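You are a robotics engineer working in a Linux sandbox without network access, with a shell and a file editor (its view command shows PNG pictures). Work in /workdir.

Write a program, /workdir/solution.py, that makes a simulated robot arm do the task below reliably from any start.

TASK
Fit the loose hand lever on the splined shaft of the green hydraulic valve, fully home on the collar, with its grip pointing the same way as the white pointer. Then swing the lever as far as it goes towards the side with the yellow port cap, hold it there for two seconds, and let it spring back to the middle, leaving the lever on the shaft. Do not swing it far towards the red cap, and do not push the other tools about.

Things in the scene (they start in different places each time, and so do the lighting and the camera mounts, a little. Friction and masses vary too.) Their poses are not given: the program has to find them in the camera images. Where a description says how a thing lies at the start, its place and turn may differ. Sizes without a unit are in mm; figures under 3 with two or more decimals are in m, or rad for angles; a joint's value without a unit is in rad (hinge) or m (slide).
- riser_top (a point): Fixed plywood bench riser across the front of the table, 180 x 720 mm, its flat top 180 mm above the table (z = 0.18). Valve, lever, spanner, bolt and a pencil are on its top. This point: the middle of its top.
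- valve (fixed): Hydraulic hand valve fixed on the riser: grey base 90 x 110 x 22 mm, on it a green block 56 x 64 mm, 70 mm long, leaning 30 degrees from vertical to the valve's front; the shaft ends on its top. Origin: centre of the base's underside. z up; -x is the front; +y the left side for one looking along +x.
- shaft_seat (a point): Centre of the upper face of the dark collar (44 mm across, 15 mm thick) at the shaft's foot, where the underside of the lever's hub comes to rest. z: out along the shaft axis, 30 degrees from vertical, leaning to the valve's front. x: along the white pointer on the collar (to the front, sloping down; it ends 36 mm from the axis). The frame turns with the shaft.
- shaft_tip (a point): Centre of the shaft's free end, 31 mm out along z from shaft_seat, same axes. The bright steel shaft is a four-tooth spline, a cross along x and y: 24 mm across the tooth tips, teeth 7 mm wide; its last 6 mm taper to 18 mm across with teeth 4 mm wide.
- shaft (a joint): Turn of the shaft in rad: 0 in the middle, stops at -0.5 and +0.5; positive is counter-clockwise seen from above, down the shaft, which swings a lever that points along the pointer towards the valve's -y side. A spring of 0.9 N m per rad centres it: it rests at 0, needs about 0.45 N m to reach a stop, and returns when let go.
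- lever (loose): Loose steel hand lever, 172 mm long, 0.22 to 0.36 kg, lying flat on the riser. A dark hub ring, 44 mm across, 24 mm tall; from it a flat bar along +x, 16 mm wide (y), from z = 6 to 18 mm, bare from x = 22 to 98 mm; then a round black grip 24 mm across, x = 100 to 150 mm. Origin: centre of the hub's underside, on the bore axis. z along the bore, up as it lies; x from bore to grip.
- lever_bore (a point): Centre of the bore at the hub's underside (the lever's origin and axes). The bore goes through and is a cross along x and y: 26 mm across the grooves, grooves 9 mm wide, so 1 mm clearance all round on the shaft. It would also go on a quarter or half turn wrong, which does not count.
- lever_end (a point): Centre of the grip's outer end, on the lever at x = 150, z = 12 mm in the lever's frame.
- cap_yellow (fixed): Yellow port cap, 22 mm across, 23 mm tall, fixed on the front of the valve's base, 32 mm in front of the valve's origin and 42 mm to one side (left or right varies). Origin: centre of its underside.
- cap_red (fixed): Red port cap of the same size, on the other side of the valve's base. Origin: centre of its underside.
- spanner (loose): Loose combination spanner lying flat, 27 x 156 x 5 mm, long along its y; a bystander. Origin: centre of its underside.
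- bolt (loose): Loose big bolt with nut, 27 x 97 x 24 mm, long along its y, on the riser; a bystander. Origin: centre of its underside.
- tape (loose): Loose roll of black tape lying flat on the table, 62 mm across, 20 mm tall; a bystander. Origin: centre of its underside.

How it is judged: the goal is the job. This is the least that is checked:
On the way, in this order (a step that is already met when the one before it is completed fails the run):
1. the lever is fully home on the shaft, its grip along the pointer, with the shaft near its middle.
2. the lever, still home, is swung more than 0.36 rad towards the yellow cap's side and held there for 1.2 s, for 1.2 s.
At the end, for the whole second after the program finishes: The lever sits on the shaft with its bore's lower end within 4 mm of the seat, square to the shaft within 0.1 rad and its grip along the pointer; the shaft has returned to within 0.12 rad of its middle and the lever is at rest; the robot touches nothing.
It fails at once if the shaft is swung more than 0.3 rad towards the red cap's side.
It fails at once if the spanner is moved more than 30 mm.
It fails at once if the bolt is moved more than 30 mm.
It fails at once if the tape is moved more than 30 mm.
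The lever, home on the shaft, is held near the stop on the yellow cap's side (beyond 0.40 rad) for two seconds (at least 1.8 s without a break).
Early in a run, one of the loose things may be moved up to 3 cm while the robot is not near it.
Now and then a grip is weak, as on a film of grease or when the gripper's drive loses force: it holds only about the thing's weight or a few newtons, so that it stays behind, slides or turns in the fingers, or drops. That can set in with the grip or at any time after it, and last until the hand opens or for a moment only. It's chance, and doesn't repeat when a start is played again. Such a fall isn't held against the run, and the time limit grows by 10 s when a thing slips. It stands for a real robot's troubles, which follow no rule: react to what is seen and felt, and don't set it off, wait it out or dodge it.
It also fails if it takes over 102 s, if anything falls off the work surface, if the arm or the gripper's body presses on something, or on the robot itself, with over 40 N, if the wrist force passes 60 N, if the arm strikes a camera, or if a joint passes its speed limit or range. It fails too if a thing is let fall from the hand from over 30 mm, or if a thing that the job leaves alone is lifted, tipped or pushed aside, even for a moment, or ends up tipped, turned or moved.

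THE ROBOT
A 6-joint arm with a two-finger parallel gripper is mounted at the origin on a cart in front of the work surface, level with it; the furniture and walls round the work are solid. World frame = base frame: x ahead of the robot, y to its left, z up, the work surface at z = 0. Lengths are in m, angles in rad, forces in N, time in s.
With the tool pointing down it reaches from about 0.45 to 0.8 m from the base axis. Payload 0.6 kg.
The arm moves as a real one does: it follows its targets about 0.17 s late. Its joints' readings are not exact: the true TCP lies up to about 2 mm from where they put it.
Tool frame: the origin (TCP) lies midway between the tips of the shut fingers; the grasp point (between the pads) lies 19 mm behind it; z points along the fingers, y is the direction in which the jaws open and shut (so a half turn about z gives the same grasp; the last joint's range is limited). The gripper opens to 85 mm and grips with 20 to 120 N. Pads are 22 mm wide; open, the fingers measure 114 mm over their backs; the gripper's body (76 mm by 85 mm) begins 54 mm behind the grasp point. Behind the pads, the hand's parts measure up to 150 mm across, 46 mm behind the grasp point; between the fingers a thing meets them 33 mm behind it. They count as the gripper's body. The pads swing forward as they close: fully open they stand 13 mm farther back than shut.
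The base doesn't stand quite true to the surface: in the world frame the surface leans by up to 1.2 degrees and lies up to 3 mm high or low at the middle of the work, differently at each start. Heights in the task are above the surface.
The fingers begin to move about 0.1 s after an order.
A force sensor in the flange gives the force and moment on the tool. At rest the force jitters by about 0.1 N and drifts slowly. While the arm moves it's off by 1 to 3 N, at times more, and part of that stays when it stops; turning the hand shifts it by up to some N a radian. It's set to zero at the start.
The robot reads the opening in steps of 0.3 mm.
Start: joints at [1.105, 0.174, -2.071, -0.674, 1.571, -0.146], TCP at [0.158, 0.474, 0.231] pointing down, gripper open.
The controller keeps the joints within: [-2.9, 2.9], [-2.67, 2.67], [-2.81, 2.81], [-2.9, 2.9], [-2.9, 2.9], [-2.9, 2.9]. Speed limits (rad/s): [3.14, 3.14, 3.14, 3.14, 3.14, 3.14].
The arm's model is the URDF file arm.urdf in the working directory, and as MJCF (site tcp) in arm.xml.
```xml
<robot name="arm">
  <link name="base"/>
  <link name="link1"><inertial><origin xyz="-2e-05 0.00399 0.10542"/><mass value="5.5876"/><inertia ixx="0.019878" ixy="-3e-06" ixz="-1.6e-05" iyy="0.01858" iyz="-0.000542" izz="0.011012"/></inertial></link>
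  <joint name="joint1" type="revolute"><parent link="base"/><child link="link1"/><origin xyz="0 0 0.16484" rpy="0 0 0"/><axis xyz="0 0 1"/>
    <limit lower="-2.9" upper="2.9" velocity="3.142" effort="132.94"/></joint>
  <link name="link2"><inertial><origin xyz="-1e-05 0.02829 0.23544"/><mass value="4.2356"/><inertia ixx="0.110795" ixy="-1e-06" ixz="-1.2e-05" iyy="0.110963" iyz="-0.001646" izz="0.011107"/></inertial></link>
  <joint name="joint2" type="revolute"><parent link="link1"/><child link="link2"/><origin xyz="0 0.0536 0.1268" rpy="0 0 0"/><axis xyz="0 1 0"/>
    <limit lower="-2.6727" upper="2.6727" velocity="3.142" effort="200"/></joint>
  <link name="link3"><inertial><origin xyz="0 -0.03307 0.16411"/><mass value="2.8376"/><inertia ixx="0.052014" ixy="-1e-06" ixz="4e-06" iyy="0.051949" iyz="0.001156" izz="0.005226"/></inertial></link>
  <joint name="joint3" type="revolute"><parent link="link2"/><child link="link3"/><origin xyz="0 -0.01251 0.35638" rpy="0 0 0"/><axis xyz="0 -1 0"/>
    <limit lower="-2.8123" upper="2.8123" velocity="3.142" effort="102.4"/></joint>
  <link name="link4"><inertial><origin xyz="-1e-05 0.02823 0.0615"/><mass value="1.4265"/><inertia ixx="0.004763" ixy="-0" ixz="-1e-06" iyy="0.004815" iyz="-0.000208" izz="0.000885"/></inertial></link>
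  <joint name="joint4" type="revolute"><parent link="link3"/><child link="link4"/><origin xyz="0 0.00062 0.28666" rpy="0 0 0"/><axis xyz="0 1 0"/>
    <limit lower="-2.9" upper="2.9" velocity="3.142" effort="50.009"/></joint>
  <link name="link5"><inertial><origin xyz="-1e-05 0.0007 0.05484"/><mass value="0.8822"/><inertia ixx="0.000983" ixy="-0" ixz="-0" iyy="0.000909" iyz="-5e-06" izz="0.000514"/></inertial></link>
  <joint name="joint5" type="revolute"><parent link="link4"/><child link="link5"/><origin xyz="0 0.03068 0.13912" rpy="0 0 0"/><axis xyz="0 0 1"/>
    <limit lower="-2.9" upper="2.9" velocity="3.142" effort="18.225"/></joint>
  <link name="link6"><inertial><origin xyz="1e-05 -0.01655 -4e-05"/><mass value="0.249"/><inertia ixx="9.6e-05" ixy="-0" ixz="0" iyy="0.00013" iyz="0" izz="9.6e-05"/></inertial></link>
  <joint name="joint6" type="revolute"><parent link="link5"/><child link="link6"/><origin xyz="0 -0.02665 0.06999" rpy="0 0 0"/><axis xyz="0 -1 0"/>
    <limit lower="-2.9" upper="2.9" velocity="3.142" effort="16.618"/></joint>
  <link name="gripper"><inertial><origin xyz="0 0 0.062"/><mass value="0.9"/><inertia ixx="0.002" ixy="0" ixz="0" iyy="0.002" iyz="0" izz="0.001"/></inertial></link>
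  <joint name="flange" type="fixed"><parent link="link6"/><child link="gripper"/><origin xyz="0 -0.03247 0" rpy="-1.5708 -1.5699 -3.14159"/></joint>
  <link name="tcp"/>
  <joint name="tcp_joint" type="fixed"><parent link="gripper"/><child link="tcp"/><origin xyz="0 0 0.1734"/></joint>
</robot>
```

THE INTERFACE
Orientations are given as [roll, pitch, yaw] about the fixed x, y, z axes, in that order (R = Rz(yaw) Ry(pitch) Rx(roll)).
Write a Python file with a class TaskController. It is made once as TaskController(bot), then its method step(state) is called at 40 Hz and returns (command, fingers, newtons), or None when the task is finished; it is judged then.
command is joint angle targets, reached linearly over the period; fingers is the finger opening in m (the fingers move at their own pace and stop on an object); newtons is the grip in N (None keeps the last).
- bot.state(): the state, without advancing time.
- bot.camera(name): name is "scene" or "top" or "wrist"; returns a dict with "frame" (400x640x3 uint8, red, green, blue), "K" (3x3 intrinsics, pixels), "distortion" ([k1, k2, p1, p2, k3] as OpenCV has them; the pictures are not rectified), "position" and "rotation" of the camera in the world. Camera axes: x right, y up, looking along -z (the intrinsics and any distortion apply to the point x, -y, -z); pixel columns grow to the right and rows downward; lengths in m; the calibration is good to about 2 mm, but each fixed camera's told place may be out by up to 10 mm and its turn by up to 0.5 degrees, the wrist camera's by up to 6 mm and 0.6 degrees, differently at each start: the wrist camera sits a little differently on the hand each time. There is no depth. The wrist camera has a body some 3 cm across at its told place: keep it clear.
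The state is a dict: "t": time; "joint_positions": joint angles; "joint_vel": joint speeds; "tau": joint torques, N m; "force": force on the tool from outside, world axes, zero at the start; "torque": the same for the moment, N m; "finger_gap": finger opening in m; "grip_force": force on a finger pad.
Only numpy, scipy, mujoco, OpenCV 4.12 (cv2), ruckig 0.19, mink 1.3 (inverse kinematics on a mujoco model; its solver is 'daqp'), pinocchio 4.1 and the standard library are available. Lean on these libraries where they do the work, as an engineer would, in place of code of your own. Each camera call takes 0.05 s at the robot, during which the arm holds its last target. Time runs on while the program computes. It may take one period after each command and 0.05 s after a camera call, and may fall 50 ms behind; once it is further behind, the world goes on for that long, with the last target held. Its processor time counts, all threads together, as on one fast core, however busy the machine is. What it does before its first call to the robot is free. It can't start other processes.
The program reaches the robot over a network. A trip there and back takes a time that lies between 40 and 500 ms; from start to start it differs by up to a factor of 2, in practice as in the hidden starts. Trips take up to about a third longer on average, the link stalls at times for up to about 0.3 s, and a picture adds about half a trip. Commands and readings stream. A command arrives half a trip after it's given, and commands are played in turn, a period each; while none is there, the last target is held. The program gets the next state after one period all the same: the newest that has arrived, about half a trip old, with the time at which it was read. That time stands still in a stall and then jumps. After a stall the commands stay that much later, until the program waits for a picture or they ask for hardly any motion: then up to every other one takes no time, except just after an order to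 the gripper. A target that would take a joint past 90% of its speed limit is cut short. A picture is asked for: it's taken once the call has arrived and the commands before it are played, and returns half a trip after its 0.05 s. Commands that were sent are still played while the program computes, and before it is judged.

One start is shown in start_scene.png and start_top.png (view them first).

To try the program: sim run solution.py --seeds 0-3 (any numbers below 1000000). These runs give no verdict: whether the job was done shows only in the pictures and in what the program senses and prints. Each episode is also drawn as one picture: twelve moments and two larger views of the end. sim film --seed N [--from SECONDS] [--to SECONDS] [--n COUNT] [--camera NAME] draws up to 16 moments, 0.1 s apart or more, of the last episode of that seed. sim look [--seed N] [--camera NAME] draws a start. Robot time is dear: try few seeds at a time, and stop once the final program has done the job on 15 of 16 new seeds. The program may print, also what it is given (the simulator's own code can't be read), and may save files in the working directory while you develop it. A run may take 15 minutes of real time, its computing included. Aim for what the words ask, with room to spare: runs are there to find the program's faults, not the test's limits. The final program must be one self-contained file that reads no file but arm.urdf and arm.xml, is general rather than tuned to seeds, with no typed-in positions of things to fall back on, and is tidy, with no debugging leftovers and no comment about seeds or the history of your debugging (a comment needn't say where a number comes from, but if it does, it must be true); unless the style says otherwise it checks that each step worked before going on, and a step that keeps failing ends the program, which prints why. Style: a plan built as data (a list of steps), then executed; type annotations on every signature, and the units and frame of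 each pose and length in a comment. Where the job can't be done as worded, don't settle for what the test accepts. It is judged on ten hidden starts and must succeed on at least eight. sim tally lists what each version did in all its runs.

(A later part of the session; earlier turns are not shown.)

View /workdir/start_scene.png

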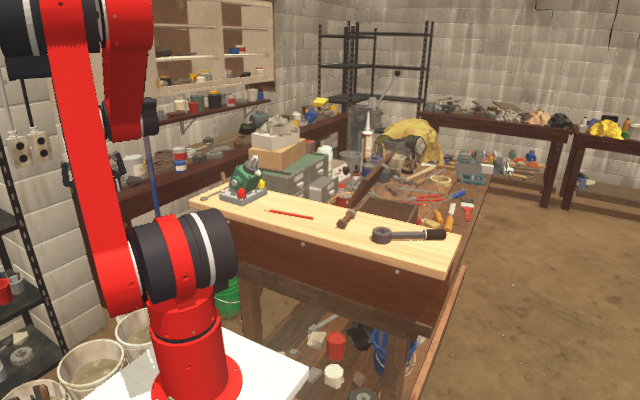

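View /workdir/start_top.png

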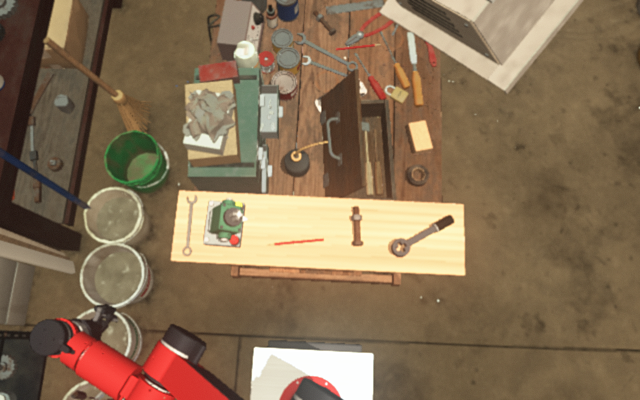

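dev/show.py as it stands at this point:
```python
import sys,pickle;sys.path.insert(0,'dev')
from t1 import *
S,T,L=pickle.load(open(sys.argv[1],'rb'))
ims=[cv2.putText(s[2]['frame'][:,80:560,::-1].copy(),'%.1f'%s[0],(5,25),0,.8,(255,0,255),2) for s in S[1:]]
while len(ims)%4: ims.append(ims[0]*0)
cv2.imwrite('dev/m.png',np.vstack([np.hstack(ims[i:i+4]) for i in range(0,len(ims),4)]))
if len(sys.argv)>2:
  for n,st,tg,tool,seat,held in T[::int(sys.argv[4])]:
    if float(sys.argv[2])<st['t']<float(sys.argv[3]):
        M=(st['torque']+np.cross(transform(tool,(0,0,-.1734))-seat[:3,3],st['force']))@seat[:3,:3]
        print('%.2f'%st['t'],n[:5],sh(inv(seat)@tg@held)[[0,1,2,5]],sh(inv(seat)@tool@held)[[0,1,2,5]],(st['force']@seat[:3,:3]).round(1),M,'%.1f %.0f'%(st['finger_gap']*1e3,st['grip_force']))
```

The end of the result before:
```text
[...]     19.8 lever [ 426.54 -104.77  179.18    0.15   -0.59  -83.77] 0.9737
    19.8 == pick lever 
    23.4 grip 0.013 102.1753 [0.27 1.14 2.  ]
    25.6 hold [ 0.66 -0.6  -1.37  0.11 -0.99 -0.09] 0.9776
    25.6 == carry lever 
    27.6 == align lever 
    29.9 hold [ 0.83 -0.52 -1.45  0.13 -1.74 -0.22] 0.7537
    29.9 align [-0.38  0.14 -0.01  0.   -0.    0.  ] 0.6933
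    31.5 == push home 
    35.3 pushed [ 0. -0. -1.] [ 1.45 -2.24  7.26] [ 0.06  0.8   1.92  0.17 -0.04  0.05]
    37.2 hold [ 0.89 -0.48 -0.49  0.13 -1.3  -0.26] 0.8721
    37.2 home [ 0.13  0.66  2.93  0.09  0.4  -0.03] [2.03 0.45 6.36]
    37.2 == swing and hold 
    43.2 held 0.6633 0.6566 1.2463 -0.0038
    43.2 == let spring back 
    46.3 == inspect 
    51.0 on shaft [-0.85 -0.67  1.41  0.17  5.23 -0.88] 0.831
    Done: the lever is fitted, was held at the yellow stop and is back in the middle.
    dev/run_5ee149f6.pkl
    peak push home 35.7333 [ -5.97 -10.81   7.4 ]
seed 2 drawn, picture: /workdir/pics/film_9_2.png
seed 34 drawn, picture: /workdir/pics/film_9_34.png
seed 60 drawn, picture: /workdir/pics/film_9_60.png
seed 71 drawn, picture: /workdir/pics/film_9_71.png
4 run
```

```bash
cd /workdir; python3 dev/show.py dev/run_74a5c457.pkl 37.5 45.5 6; python3 dev/show.py dev/run_43a20994.pkl; cp dev/m.png dev/m2.png; python3 dev/show.py dev/run_f8867e0b.pkl; python3 -c "
import pickle,numpy as np
np.set_printoptions(precision=3,suppress=True,linewidth=170)
S,T,L=pickle.load(open('dev/run_f8867e0b.pkl','rb'))
for n,st,tg,tool,seat,held in T[::5]:
    if 18<st['t']<20.5: print(st['t'],tg[:3,3],tool[:3,3],st['force'],st['torque'],st['finger_gap'])
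"; sim film --seed 2 --from 18 --to 20 --n 4 --camera scene
```

View /workdir/dev/m.png

View /workdir/dev/m2.png

```text
37.62 swing [  0.05   0.07  -0.07 -29.6 ] [  0.61  -0.04   0.02 -20.44] [2.3 1.5 2.2] [ 0.02 -0.74  0.26] 13.0 102
37.77 swing [  0.05   0.07  -0.07 -30.2 ] [  0.62  -0.03   0.03 -23.6 ] [1.8 2.1 1.5] [ 0.02 -0.85  0.29] 13.0 102
37.92 swing [  0.05   0.07  -0.07 -30.8 ] [  0.63  -0.01   0.04 -26.6 ] [2.3 2.1 0.6] [ 0.14 -0.73  0.32] 13.0 102
38.04 swing [  0.05   0.07  -0.07 -31.4 ] [  0.62  -0.05   0.05 -28.38] [2.2 2.3 1.5] [ 0.12 -0.85  0.31] 13.0 102
38.22 swing [  0.05   0.07  -0.07 -32.  ] [  0.64   0.01  -0.03 -29.66] [2.6 2.2 1.5] [ 0.01 -0.88  0.35] 13.0 102
38.38 swing [  0.06   0.07  -0.07 -32.61] [  0.65   0.03  -0.04 -30.4 ] [2.6 2.2 1.7] [-0.01 -0.91  0.36] 13.0 102
38.49 swing [  0.06   0.06  -0.07 -33.21] [  0.66   0.03  -0.05 -30.88] [3.3 2.6 1.8] [-0.07 -0.79  0.42] 13.0 102
38.67 swing [  0.06   0.06  -0.07 -33.81] [  0.66   0.03  -0.04 -31.62] [3.4 1.8 1.5] [ 0.09 -0.78  0.38] 13.0 102
38.83 swing [  0.06   0.06  -0.07 -34.41] [  0.66   0.04  -0.04 -32.22] [3.2 2.2 1.6] [ 0.04 -0.85  0.39] 13.0 102
38.98 swing [  0.06   0.06  -0.07 -35.01] [  0.66   0.03  -0.04 -32.82] [3.  2.6 1.6] [-0.01 -0.87  0.4 ] 13.0 102
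39.09 swing [  0.06   0.06  -0.07 -35.61] [  0.66   0.04  -0.04 -33.29] [3.1 2.4 1.1] [ 0.06 -0.83  0.41] 13.0 102
39.27 swing [  0.06   0.06  -0.07 -36.22] [  0.67   0.04  -0.03 -34.02] [2.6 2.7 1.5] [ 0.01 -0.94  0.39] 13.0 102
39.42 swing [  0.06   0.06  -0.07 -36.82] [  0.67   0.03  -0.04 -34.62] [3.1 3.1 1.4] [ 0.01 -0.87  0.43] 13.0 102
39.55 swing [  0.06   0.06  -0.07 -37.42] [  0.76   0.14   0.07 -35.07] [3.6 4.3 0.2] [ 0.1  -0.85  0.65] 13.0 102
39.69 swing [  0.06   0.06  -0.07 -37.52] [  0.88   0.3    0.19 -35.59] [ 4.4  6.4 -1. ] [ 0.15 -0.82  0.9 ] 13.0 102
39.88 swing [  0.06   0.06  -0.07 -37.52] [  1.04   0.5    0.34 -36.25] [ 5.3  9.3 -1.9] [ 0.17 -0.82  1.26] 13.0 102
40.00 swing [  0.06   0.06  -0.07 -37.52] [  1.16   0.64   0.44 -36.7 ] [ 5.3 11.5 -3.8] [ 0.26 -0.86  1.5 ] 13.0 102
40.17 swing [  0.06   0.06  -0.07 -37.52] [  1.27   0.77   0.54 -37.12] [ 6.4 12.9 -5.6] [ 0.4  -0.73  1.72] 13.0 102
40.30 swing [  0.06   0.06  -0.07 -37.52] [  1.3    0.8    0.55 -37.21] [ 6.4 13.4 -5.8] [ 0.39 -0.74  1.77] 13.0 102
40.45 swing [  0.06   0.06  -0.07 -37.52] [  1.31   0.81   0.55 -37.24] [ 6.7 13.6 -5.7] [ 0.36 -0.7   1.8 ] 13.0 102
40.61 swing [  0.06   0.06  -0.07 -37.52] [  1.31   0.81   0.55 -37.24] [ 6.4 13.8 -6. ] [ 0.33 -0.74  1.8 ] 13.0 102
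40.77 swing [  0.06   0.06  -0.07 -37.52] [  1.31   0.81   0.54 -37.25] [ 6.5 13.7 -5.5] [ 0.33 -0.75  1.8 ] 13.0 102
40.90 swing [  0.06   0.06  -0.07 -37.52] [  1.31   0.81   0.54 -37.25] [ 6.5 13.9 -5.5] [ 0.29 -0.75  1.81] 13.0 102
41.06 swing [  0.06   0.06  -0.07 -37.52] [  1.31   0.81   0.55 -37.25] [ 6.4 14.  -5.6] [ 0.27 -0.76  1.82] 13.0 102
41.22 swing [  0.06   0.06  -0.07 -37.52] [  1.31   0.81   0.55 -37.25] [ 6.3 13.7 -5.4] [ 0.32 -0.79  1.8 ] 13.0 102
41.34 swing [  0.06   0.06  -0.07 -37.52] [  1.31   0.81   0.55 -37.25] [ 6.2 13.4 -5.5] [ 0.38 -0.8   1.78] 13.0 102
41.51 swing [  0.06   0.06  -0.07 -37.52] [  1.31   0.81   0.54 -37.25] [ 6.5 13.6 -5.6] [ 0.35 -0.74  1.8 ] 13.0 102
41.67 swing [  0.06   0.06  -0.07 -37.52] [  1.31   0.81   0.54 -37.25] [ 6.3 13.7 -5.6] [ 0.33 -0.78  1.79] 13.0 102
41.82 swing [  0.06   0.06  -0.07 -37.52] [  1.31   0.81   0.54 -37.25] [ 6.3 13.8 -5.8] [ 0.33 -0.77  1.8 ] 13.0 102
41.97 let s [  0.05   0.07  -0.63 -37.52] [  1.31   0.81   0.54 -37.25] [ 6.4 13.6 -5.6] [ 0.35 -0.77  1.8 ] 13.0 102
42.12 let s [  0.04   0.08  -1.36 -37.52] [  1.31   0.81   0.55 -37.25] [ 6.6 13.7 -5.5] [ 0.33 -0.73  1.8 ] 13.0 102
42.27 let s [  0.02   0.09  -2.4  -37.52] [  1.32   0.83   0.53 -37.25] [ 6.5 13.3 -5.4] [ 0.34 -0.78  1.76] 13.0 102
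42.41 let s [ -0.     0.11  -3.74 -37.52] [  0.75   0.87   0.5  -37.52] [ 3.   7.6 -1.5] [ 0.24 -0.88  0.53] 20.4 5
42.56 let s [ -0.03   0.13  -5.39 -37.52] [ -0.41   0.34  -0.39 -37.48] [ 1.1  5.1 -1.3] [ 0.27 -0.64  0.32] 29.3 3
42.71 let s [ -0.06   0.16  -7.34 -37.52] [ -1.49   0.47  -1.06 -37.41] [-1.5  5.6 -1.8] [ 0.18 -0.64  0.28] 38.5 3
42.88 let s [ -0.1    0.19  -9.59 -37.52] [ -2.36   0.59  -2.3  -37.34] [-3.2  4.1 -0.6] [ 0.04 -0.68  0.13] 48.5 1
43.02 let s [ -0.14   0.23 -12.15 -37.52] [ -1.52   0.34  -4.6  -37.42] [-3.9  2.3  0.5] [ 0.07 -0.84 -0.01] 57.7 1
43.16 let s [ -0.16   0.23 -13.07 -35.41] [ -0.61  -0.    -7.1  -37.49] [-1.8  3.1 -0.6] [ 0.15 -0.55  0.18] 66.0 1
43.30 let s [ -0.18   0.22 -13.07 -31.19] [ -0.16  -0.15  -9.64 -37.55] [-3.9  1.1  0.1] [ 0.   -0.85 -0.1 ] 74.6 0
43.48 let s [ -0.2    0.21 -13.07 -26.97] [  0.06  -0.27 -12.62 -37.44] [-3.3  1.5 -0.5] [-0.04 -0.7  -0.04] 84.7 0
43.62 let s [ -0.21   0.19 -13.07 -22.75] [  0.1   -0.83 -14.08 -34.93] [-2.1  0.5 -0. ] [ 0.07 -0.74 -0.05] 85.0 0
43.77 let s [ -0.23   0.17 -13.07 -18.52] [  0.26  -1.15 -14.78 -31.18] [-2.6 -0.4 -1.3] [ 0.15 -0.74 -0.13] 85.0 0
43.92 let s [ -0.24   0.16 -13.07 -15.01] [  0.34  -1.07 -14.8  -27.04] [-1.6 -0.8 -1.1] [ 0.17 -0.61 -0.12] 85.0 0
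44.04 let s [ -0.24   0.16 -13.07 -15.01] [  0.26  -0.93 -14.66 -23.76] [-1.1 -0.8 -1.3] [ 0.18 -0.51 -0.1 ] 85.0 0
44.23 let s [ -0.24   0.16 -13.07 -15.01] [  0.24  -0.93 -14.67 -18.61] [-1.4  0.6 -0.8] [-0.06 -0.6  -0.02] 85.0 0
44.38 let s [ -0.24   0.16 -13.07 -15.01] [  0.28  -0.78 -14.63 -15.97] [-1.4 -0.5 -0.8] [ 0.11 -0.59 -0.08] 85.0 0
44.52 let s [ -0.24   0.16 -13.07 -15.01] [ -0.07  -0.32 -13.79 -15.22] [-2.3 -0.2 -1.3] [ 0.07 -0.69 -0.08] 85.0 0
44.67 let s [ -0.24   0.16 -13.07 -15.01] [ -0.16  -0.1  -13.37 -15.05] [-1.9 -0.6 -0.8] [ 0.12 -0.66 -0.1 ] 85.0 0
44.83 inspe [ -0.21   0.17 -12.17 -15.01] [ -0.18   0.04 -13.19 -15.02] [-1.9 -0.5 -0.9] [ 0.11 -0.67 -0.09] 85.0 0
44.97 inspe [  0.05   0.23  -0.5  -15.01] [ -0.19   0.11 -13.12 -15.01] [-1.5 -1.  -0.9] [ 0.19 -0.6  -0.11] 85.0 0
45.12 inspe [  0.49   0.12  20.82 -15.01] [ -0.19   0.11 -13.1  -15.01] [-1.4 -0.6 -1.1] [ 0.13 -0.57 -0.08] 85.0 0
45.27 inspe [  0.76  -0.11  35.08 -15.01] [  0.44  -0.43 -11.72 -15.11] [-1.1 -0.4 -1.7] [ 0.11 -0.49 -0.07] 85.0 0
45.42 inspe [  0.8   -0.15  36.92 -15.01] [  0.44  -0.05   1.85 -15.08] [-1.4  0.2 -1.1] [ 0.02 -0.59 -0.04] 85.0 0
18.0667 [ 0.494 -0.08   0.308] [ 0.493 -0.074  0.323] [-2.925  0.642 -0.375] [-0.026 -0.017 -0.009] 0.084952
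18.2 [ 0.494 -0.088  0.288] [ 0.493 -0.074  0.323] [-3.181  0.775 -0.256] [-0.017 -0.017 -0.012] 0.084952
18.3 [ 0.494 -0.097  0.268] [ 0.493 -0.074  0.323] [-3.002  0.965 -0.188] [-0.028 -0.013 -0.012] 0.084952
18.4667 [ 0.494 -0.105  0.247] [ 0.494 -0.075  0.322] [-3.068  1.449  1.023] [-0.011  0.003 -0.011] 0.066896
18.5917 [ 0.494 -0.111  0.234] [ 0.494 -0.078  0.315] [-2.799  1.167  0.297] [-0.009 -0.006 -0.007] 0.048544
18.6833 [ 0.494 -0.112  0.23 ] [ 0.494 -0.083  0.303] [-2.007  1.105  0.403] [-0.016 -0.006 -0.006] 0.042032
18.8083 [ 0.494 -0.112  0.23 ] [ 0.494 -0.09   0.284] [-2.178  0.512 -0.171] [-0.05  -0.019 -0.006] 0.042032
18.9667 [ 0.494 -0.112  0.23 ] [ 0.495 -0.099  0.263] [-2.339  1.505 -0.212] [-0.042 -0.027 -0.011] 0.042032
18.9667 [ 0.494 -0.112  0.23 ] [ 0.495 -0.099  0.263] [-2.339  1.505 -0.212] [-0.042 -0.027 -0.011] 0.042032
19.225 [ 0.494 -0.112  0.23 ] [ 0.494 -0.112  0.236] [-10.296   0.305   8.419] [-0.013  1.1    0.033] 0.042032
19.3167 [ 0.494 -0.112  0.23 ] [ 0.494 -0.112  0.231] [-2.247  0.76  -0.259] [-0.03  -0.021 -0.005] 0.042032
19.4167 [ 0.494 -0.112  0.23 ] [ 0.494 -0.112  0.23 ] [-2.694  0.502 -0.641] [-0.038 -0.009  0.   ] 0.042032
19.5667 [ 0.494 -0.112  0.23 ] [ 0.494 -0.112  0.23 ] [-3.848  0.974 -0.216] [-0.028  0.149 -0.004] 0.042032
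20.3583 [ 0.494 -0.112  0.23 ] [ 0.494 -0.112  0.23 ] [-5.145  0.977  1.854] [0.033 0.283 0.014] 0.042032
20.45 [ 0.494 -0.112  0.23 ] [ 0.494 -0.112  0.23 ] [-5.038  1.014  1.63 ] [0.02  0.286 0.017] 0.042032
picture: /workdir/pics/part_0_2.png
```

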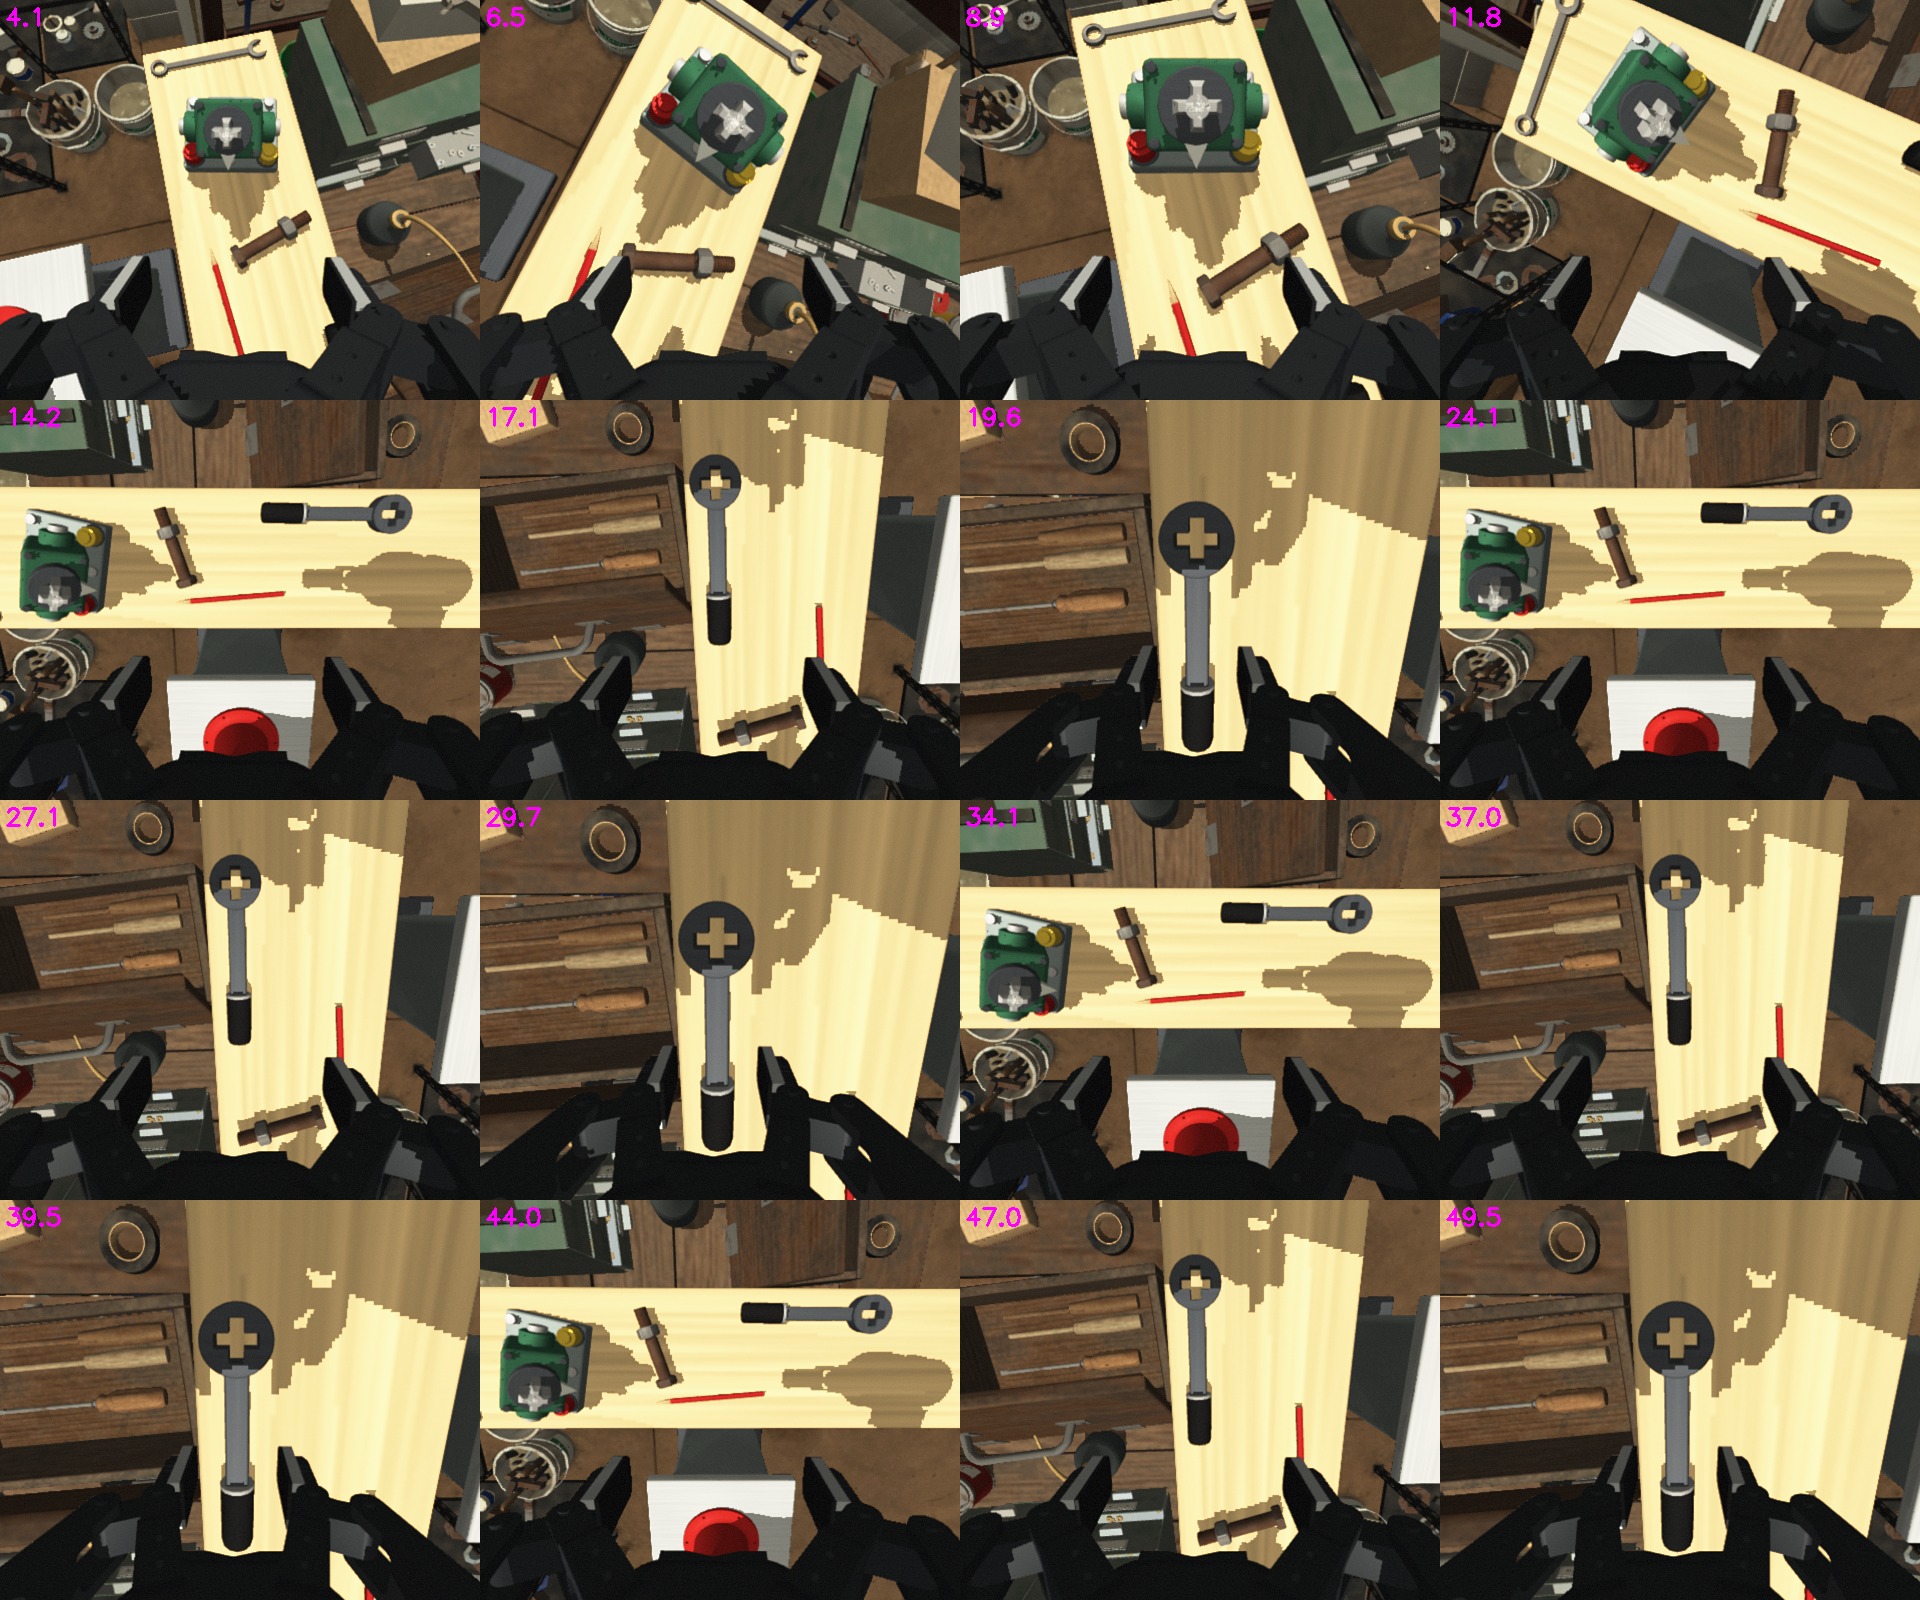

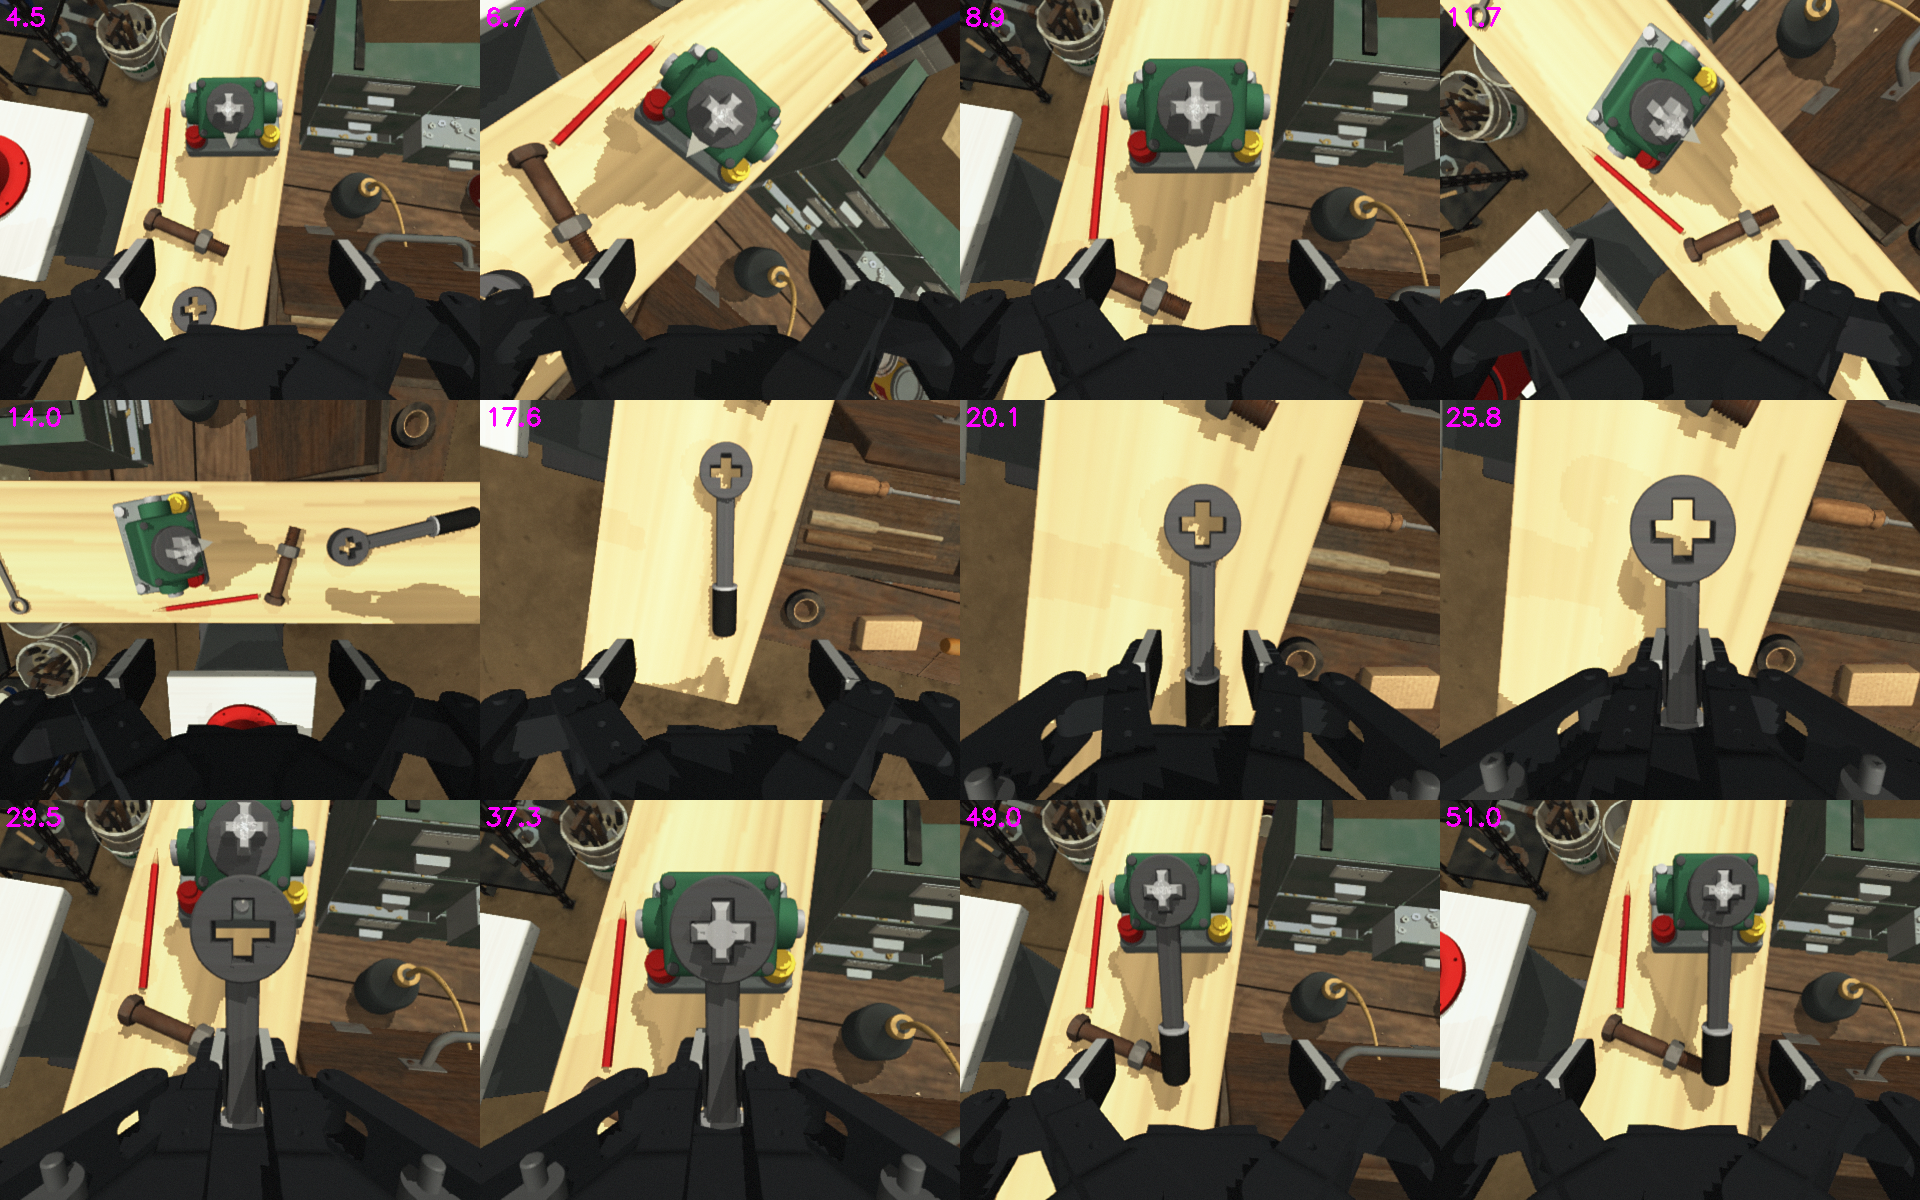

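```bash
cd /workdir; python3 -c "
import pickle,numpy as np
np.set_printoptions(precision=4,suppress=True,linewidth=170)
S,T,L=pickle.load(open('dev/run_f8867e0b.pkl','rb'))
for n,st,tg,tool,seat,held in T:
    if 18<st['t']<33 and tool[2,3]<.26 and (abs(st['torque'][1])>.08 or tool[2,3]>.231) : print(st['t'],tool[:3,3],st['force'].round(1),st['torque'].round(2),st['finger_gap'],st['grip_force'])
" | awk 'NR<32 || NR%3==0'; sim film --seed 2 --from 19.1 --to 20 --n 2 --camera scene
```

View /workdir/pics/part_0_2.png

```text
19.15 [ 0.4944 -0.1099  0.2414] [-16.1   1.6  13.3] [0.19 2.05 0.09] 0.042032 6.873022624931764
19.175 [ 0.4945 -0.1108  0.2395] [-15.6   1.7  11.9] [0.14 1.84 0.07] 0.042032 6.3007527214455195
19.2 [ 0.4945 -0.1115  0.2378] [-13.6   0.5  10.6] [0.05 1.5  0.06] 0.042032 5.264081635805269
19.225 [ 0.4944 -0.112   0.2362] [-10.3   0.3   8.4] [-0.01  1.1   0.03] 0.042032 3.9460224791037035
19.25 [ 0.4943 -0.1124  0.2347] [-7.8 -0.1  5.3] [-0.07  0.69  0.01] 0.042032 2.5232346862640043
19.275 [ 0.4941 -0.1125  0.2333] [-4.6 -0.5  1.9] [-0.08  0.28 -0.01] 0.042032 1.036717031383887
19.275 [ 0.4941 -0.1125  0.2333] [-4.6 -0.5  1.9] [-0.08  0.28 -0.01] 0.042032 1.036717031383887
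19.2917 [ 0.494  -0.1124  0.2324] [-3.2  0.   0.6] [-0.06  0.08 -0.01] 0.042032 0.349364212306682
19.3167 [ 0.4937 -0.1122  0.2312] [-2.2  0.8 -0.3] [-0.03 -0.02 -0.01] 0.042032 0.00410301282272485
19.4417 [ 0.4939 -0.1124  0.2299] [-2.6  0.5 -0.7] [-0.02  0.1   0.01] 0.042032 0.3371504190727137
19.5333 [ 0.4939 -0.1124  0.2298] [-3.3  0.9 -0.2] [-0.    0.16  0.01] 0.042032 0.5222384152646691
19.5333 [ 0.4939 -0.1124  0.2298] [-3.3  0.9 -0.2] [-0.    0.16  0.01] 0.042032 0.5222384152646691
19.5417 [ 0.4939 -0.1124  0.2298] [-3.6  1.3 -0.1] [-0.    0.16  0.01] 0.042032 0.5088576459093019
19.5667 [ 0.4939 -0.1124  0.2298] [-3.8  1.  -0.2] [-0.03  0.15 -0.  ] 0.042032 0.5023134182556532
19.5917 [ 0.4939 -0.1124  0.2298] [-4.3  0.5  0.1] [-0.02  0.16  0.01] 0.042032 0.5650633620098233
19.6417 [ 0.494  -0.1124  0.2298] [-4.   0.9 -0.1] [-0.03  0.17  0.  ] 0.042032 0.6119654886424541
20.2917 [ 0.494  -0.1124  0.2297] [-5.   0.8  1.6] [0.02 0.28 0.01] 0.042032 1.057610732319887
20.3333 [ 0.494  -0.1124  0.2297] [-4.7  0.9  1.7] [0.02 0.28 0.02] 0.042032 1.0687607994529458
20.3583 [ 0.494  -0.1124  0.2297] [-5.1  1.   1.9] [0.03 0.28 0.01] 0.042032 1.075329379961687
20.3833 [ 0.494  -0.1124  0.2297] [-5.3  0.8  1.6] [0.02 0.29 0.01] 0.042032 1.080986151226
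20.3917 [ 0.494  -0.1124  0.2297] [-5.1  1.2  1.5] [0.02 0.29 0.01] 0.042032 1.0830228122341623
20.4 [ 0.494  -0.1124  0.2297] [-4.9  1.1  1.8] [0.03 0.28 0.01] 0.042032 1.0848834747194758
20.425 [ 0.494  -0.1124  0.2297] [-4.9  1.2  2.1] [0.02 0.28 0.01] 0.042032 1.0903275882915864
20.45 [ 0.494  -0.1124  0.2297] [-5.   1.   1.6] [0.02 0.29 0.02] 0.042032 1.0951326337496425
20.475 [ 0.494  -0.1124  0.2297] [-4.9  0.8  1.8] [0.03 0.29 0.01] 0.042032 1.0996498065759397
20.5167 [ 0.494  -0.1124  0.2297] [-5.   0.7  1.9] [0.02 0.29 0.02] 0.042032 1.106246567472624
20.5417 [ 0.494  -0.1124  0.2297] [-4.5  0.9  1.6] [0.02 0.29 0.01] 0.042032 1.110173370469738
20.5833 [ 0.494  -0.1124  0.2297] [-4.9  1.   1.9] [0.02 0.28 0.01] 0.042032 1.115387946309454
20.6083 [ 0.494  -0.1124  0.2297] [-4.8  1.   2. ] [0.03 0.3  0.01] 0.042032 1.1184106701850283
20.6333 [ 0.494  -0.1124  0.2297] [-5.3  1.1  2.2] [0.02 0.29 0.01] 0.042032 1.1215596496396074
20.65 [ 0.494  -0.1124  0.2297] [-5.2  0.8  1.8] [0.02 0.29 0.02] 0.042032 1.1231607880102956
20.6917 [ 0.494  -0.1124  0.2297] [-5.1  1.1  1.7] [0.03 0.29 0.01] 0.042032 1.126862505396673
20.7833 [ 0.494  -0.1124  0.2297] [-5.1  0.9  1.6] [0.02 0.29 0.02] 0.042032 1.1337830390391446
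20.8333 [ 0.494  -0.1124  0.2297] [-4.9  0.9  1.7] [0.03 0.29 0.02] 0.042032 1.1370077664989253
20.925 [ 0.494  -0.1124  0.2297] [-4.9  1.2  2. ] [0.02 0.28 0.01] 0.042032 1.1409065085717884
21.0 [ 0.494  -0.1124  0.2297] [-5.   1.   2.2] [0.03 0.29 0.  ] 0.042032 1.143607876736894
21.0583 [ 0.494  -0.1124  0.2297] [-4.9  1.2  2.1] [0.03 0.28 0.01] 0.042032 1.1452061216925813
21.15 [ 0.494  -0.1124  0.2297] [-5.1  0.8  1.9] [0.04 0.28 0.01] 0.042032 1.1467382770138101
21.225 [ 0.494  -0.1124  0.2297] [-5.2  0.7  2.3] [0.03 0.29 0.01] 0.042032 1.1471719046832618
21.275 [ 0.494  -0.1124  0.2297] [-5.1  1.   2.2] [0.03 0.29 0.01] 0.042032 1.1477989913410624
21.3833 [ 0.494  -0.1124  0.2297] [-5.   1.1  2.1] [0.03 0.29 0.01] 0.042032 1.1488668485191056
21.4417 [ 0.494  -0.1124  0.2297] [-5.   0.9  1.9] [0.03 0.29 0.01] 0.042032 1.1497852056103852
21.525 [ 0.494  -0.1124  0.2297] [-5.2  0.9  2.3] [0.03 0.28 0.01] 0.042032 1.1495136171737386
21.6083 [ 0.494  -0.1124  0.2297] [-5.   1.1  2. ] [0.02 0.28 0.02] 0.042032 1.1492359864016066
21.6833 [ 0.494  -0.1124  0.2296] [-4.8  0.8  2.2] [-0.01  0.23  0.01] 0.042032 0.948077203448463
21.8333 [ 0.4916 -0.1114  0.2328] [-2.1 -0.4 -2.7] [-0.03 -0.02  0.  ] 0.042032 0.0
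21.8917 [ 0.4921 -0.1116  0.2415] [-1.6 -0.2 -0.5] [-0.04 -0.03  0.  ] 0.042032 0.0
29.025 [ 0.4942 -0.1004  0.2587] [-2.7  0.5 -0.5] [-0.03 -0.01 -0.02] 0.042032 4.46797773258345e-09
29.1083 [ 0.4939 -0.1055  0.2471] [-7.8  1.1  4.7] [0.16 0.84 0.06] 0.042032 2.797045676561538
29.1833 [ 0.4939 -0.109   0.2392] [-4.5  0.5  2.3] [-0.01  0.23  0.01] 0.042032 0.8967744401888922
29.2583 [ 0.4931 -0.1106  0.2329] [-3.   0.6 -0.6] [-0.05 -0.   -0.01] 0.042032 0.0
29.3 [ 0.4931 -0.1112  0.2312] [-2.8  0.1 -1.1] [-0.04 -0.   -0.01] 0.042032 0.0
29.4833 [ 0.4941 -0.1122  0.2307] [-4.3  1.2  1.3] [0.1  0.16 0.03] 0.042032 0.6015115266200155
29.5333 [ 0.4941 -0.1122  0.2306] [-4.5  1.4  1.4] [0.1  0.2  0.02] 0.042032 0.7130569301079959
29.6333 [ 0.4941 -0.1124  0.2304] [-3.8  1.   0.5] [0.02 0.1  0.01] 0.042032 0.33865183184389025
31.9 [ 0.4921 -0.1118  0.2395] [-3.   0.6 -1.8] [-0.02 -0.03 -0.01] 0.042032 0.0
31.9583 [ 0.4924 -0.1119  0.2507] [-2.5  1.2 -3.1] [-0.03 -0.03  0.  ] 0.042032 0.0
picture: /workdir/pics/part_1_2.png
```

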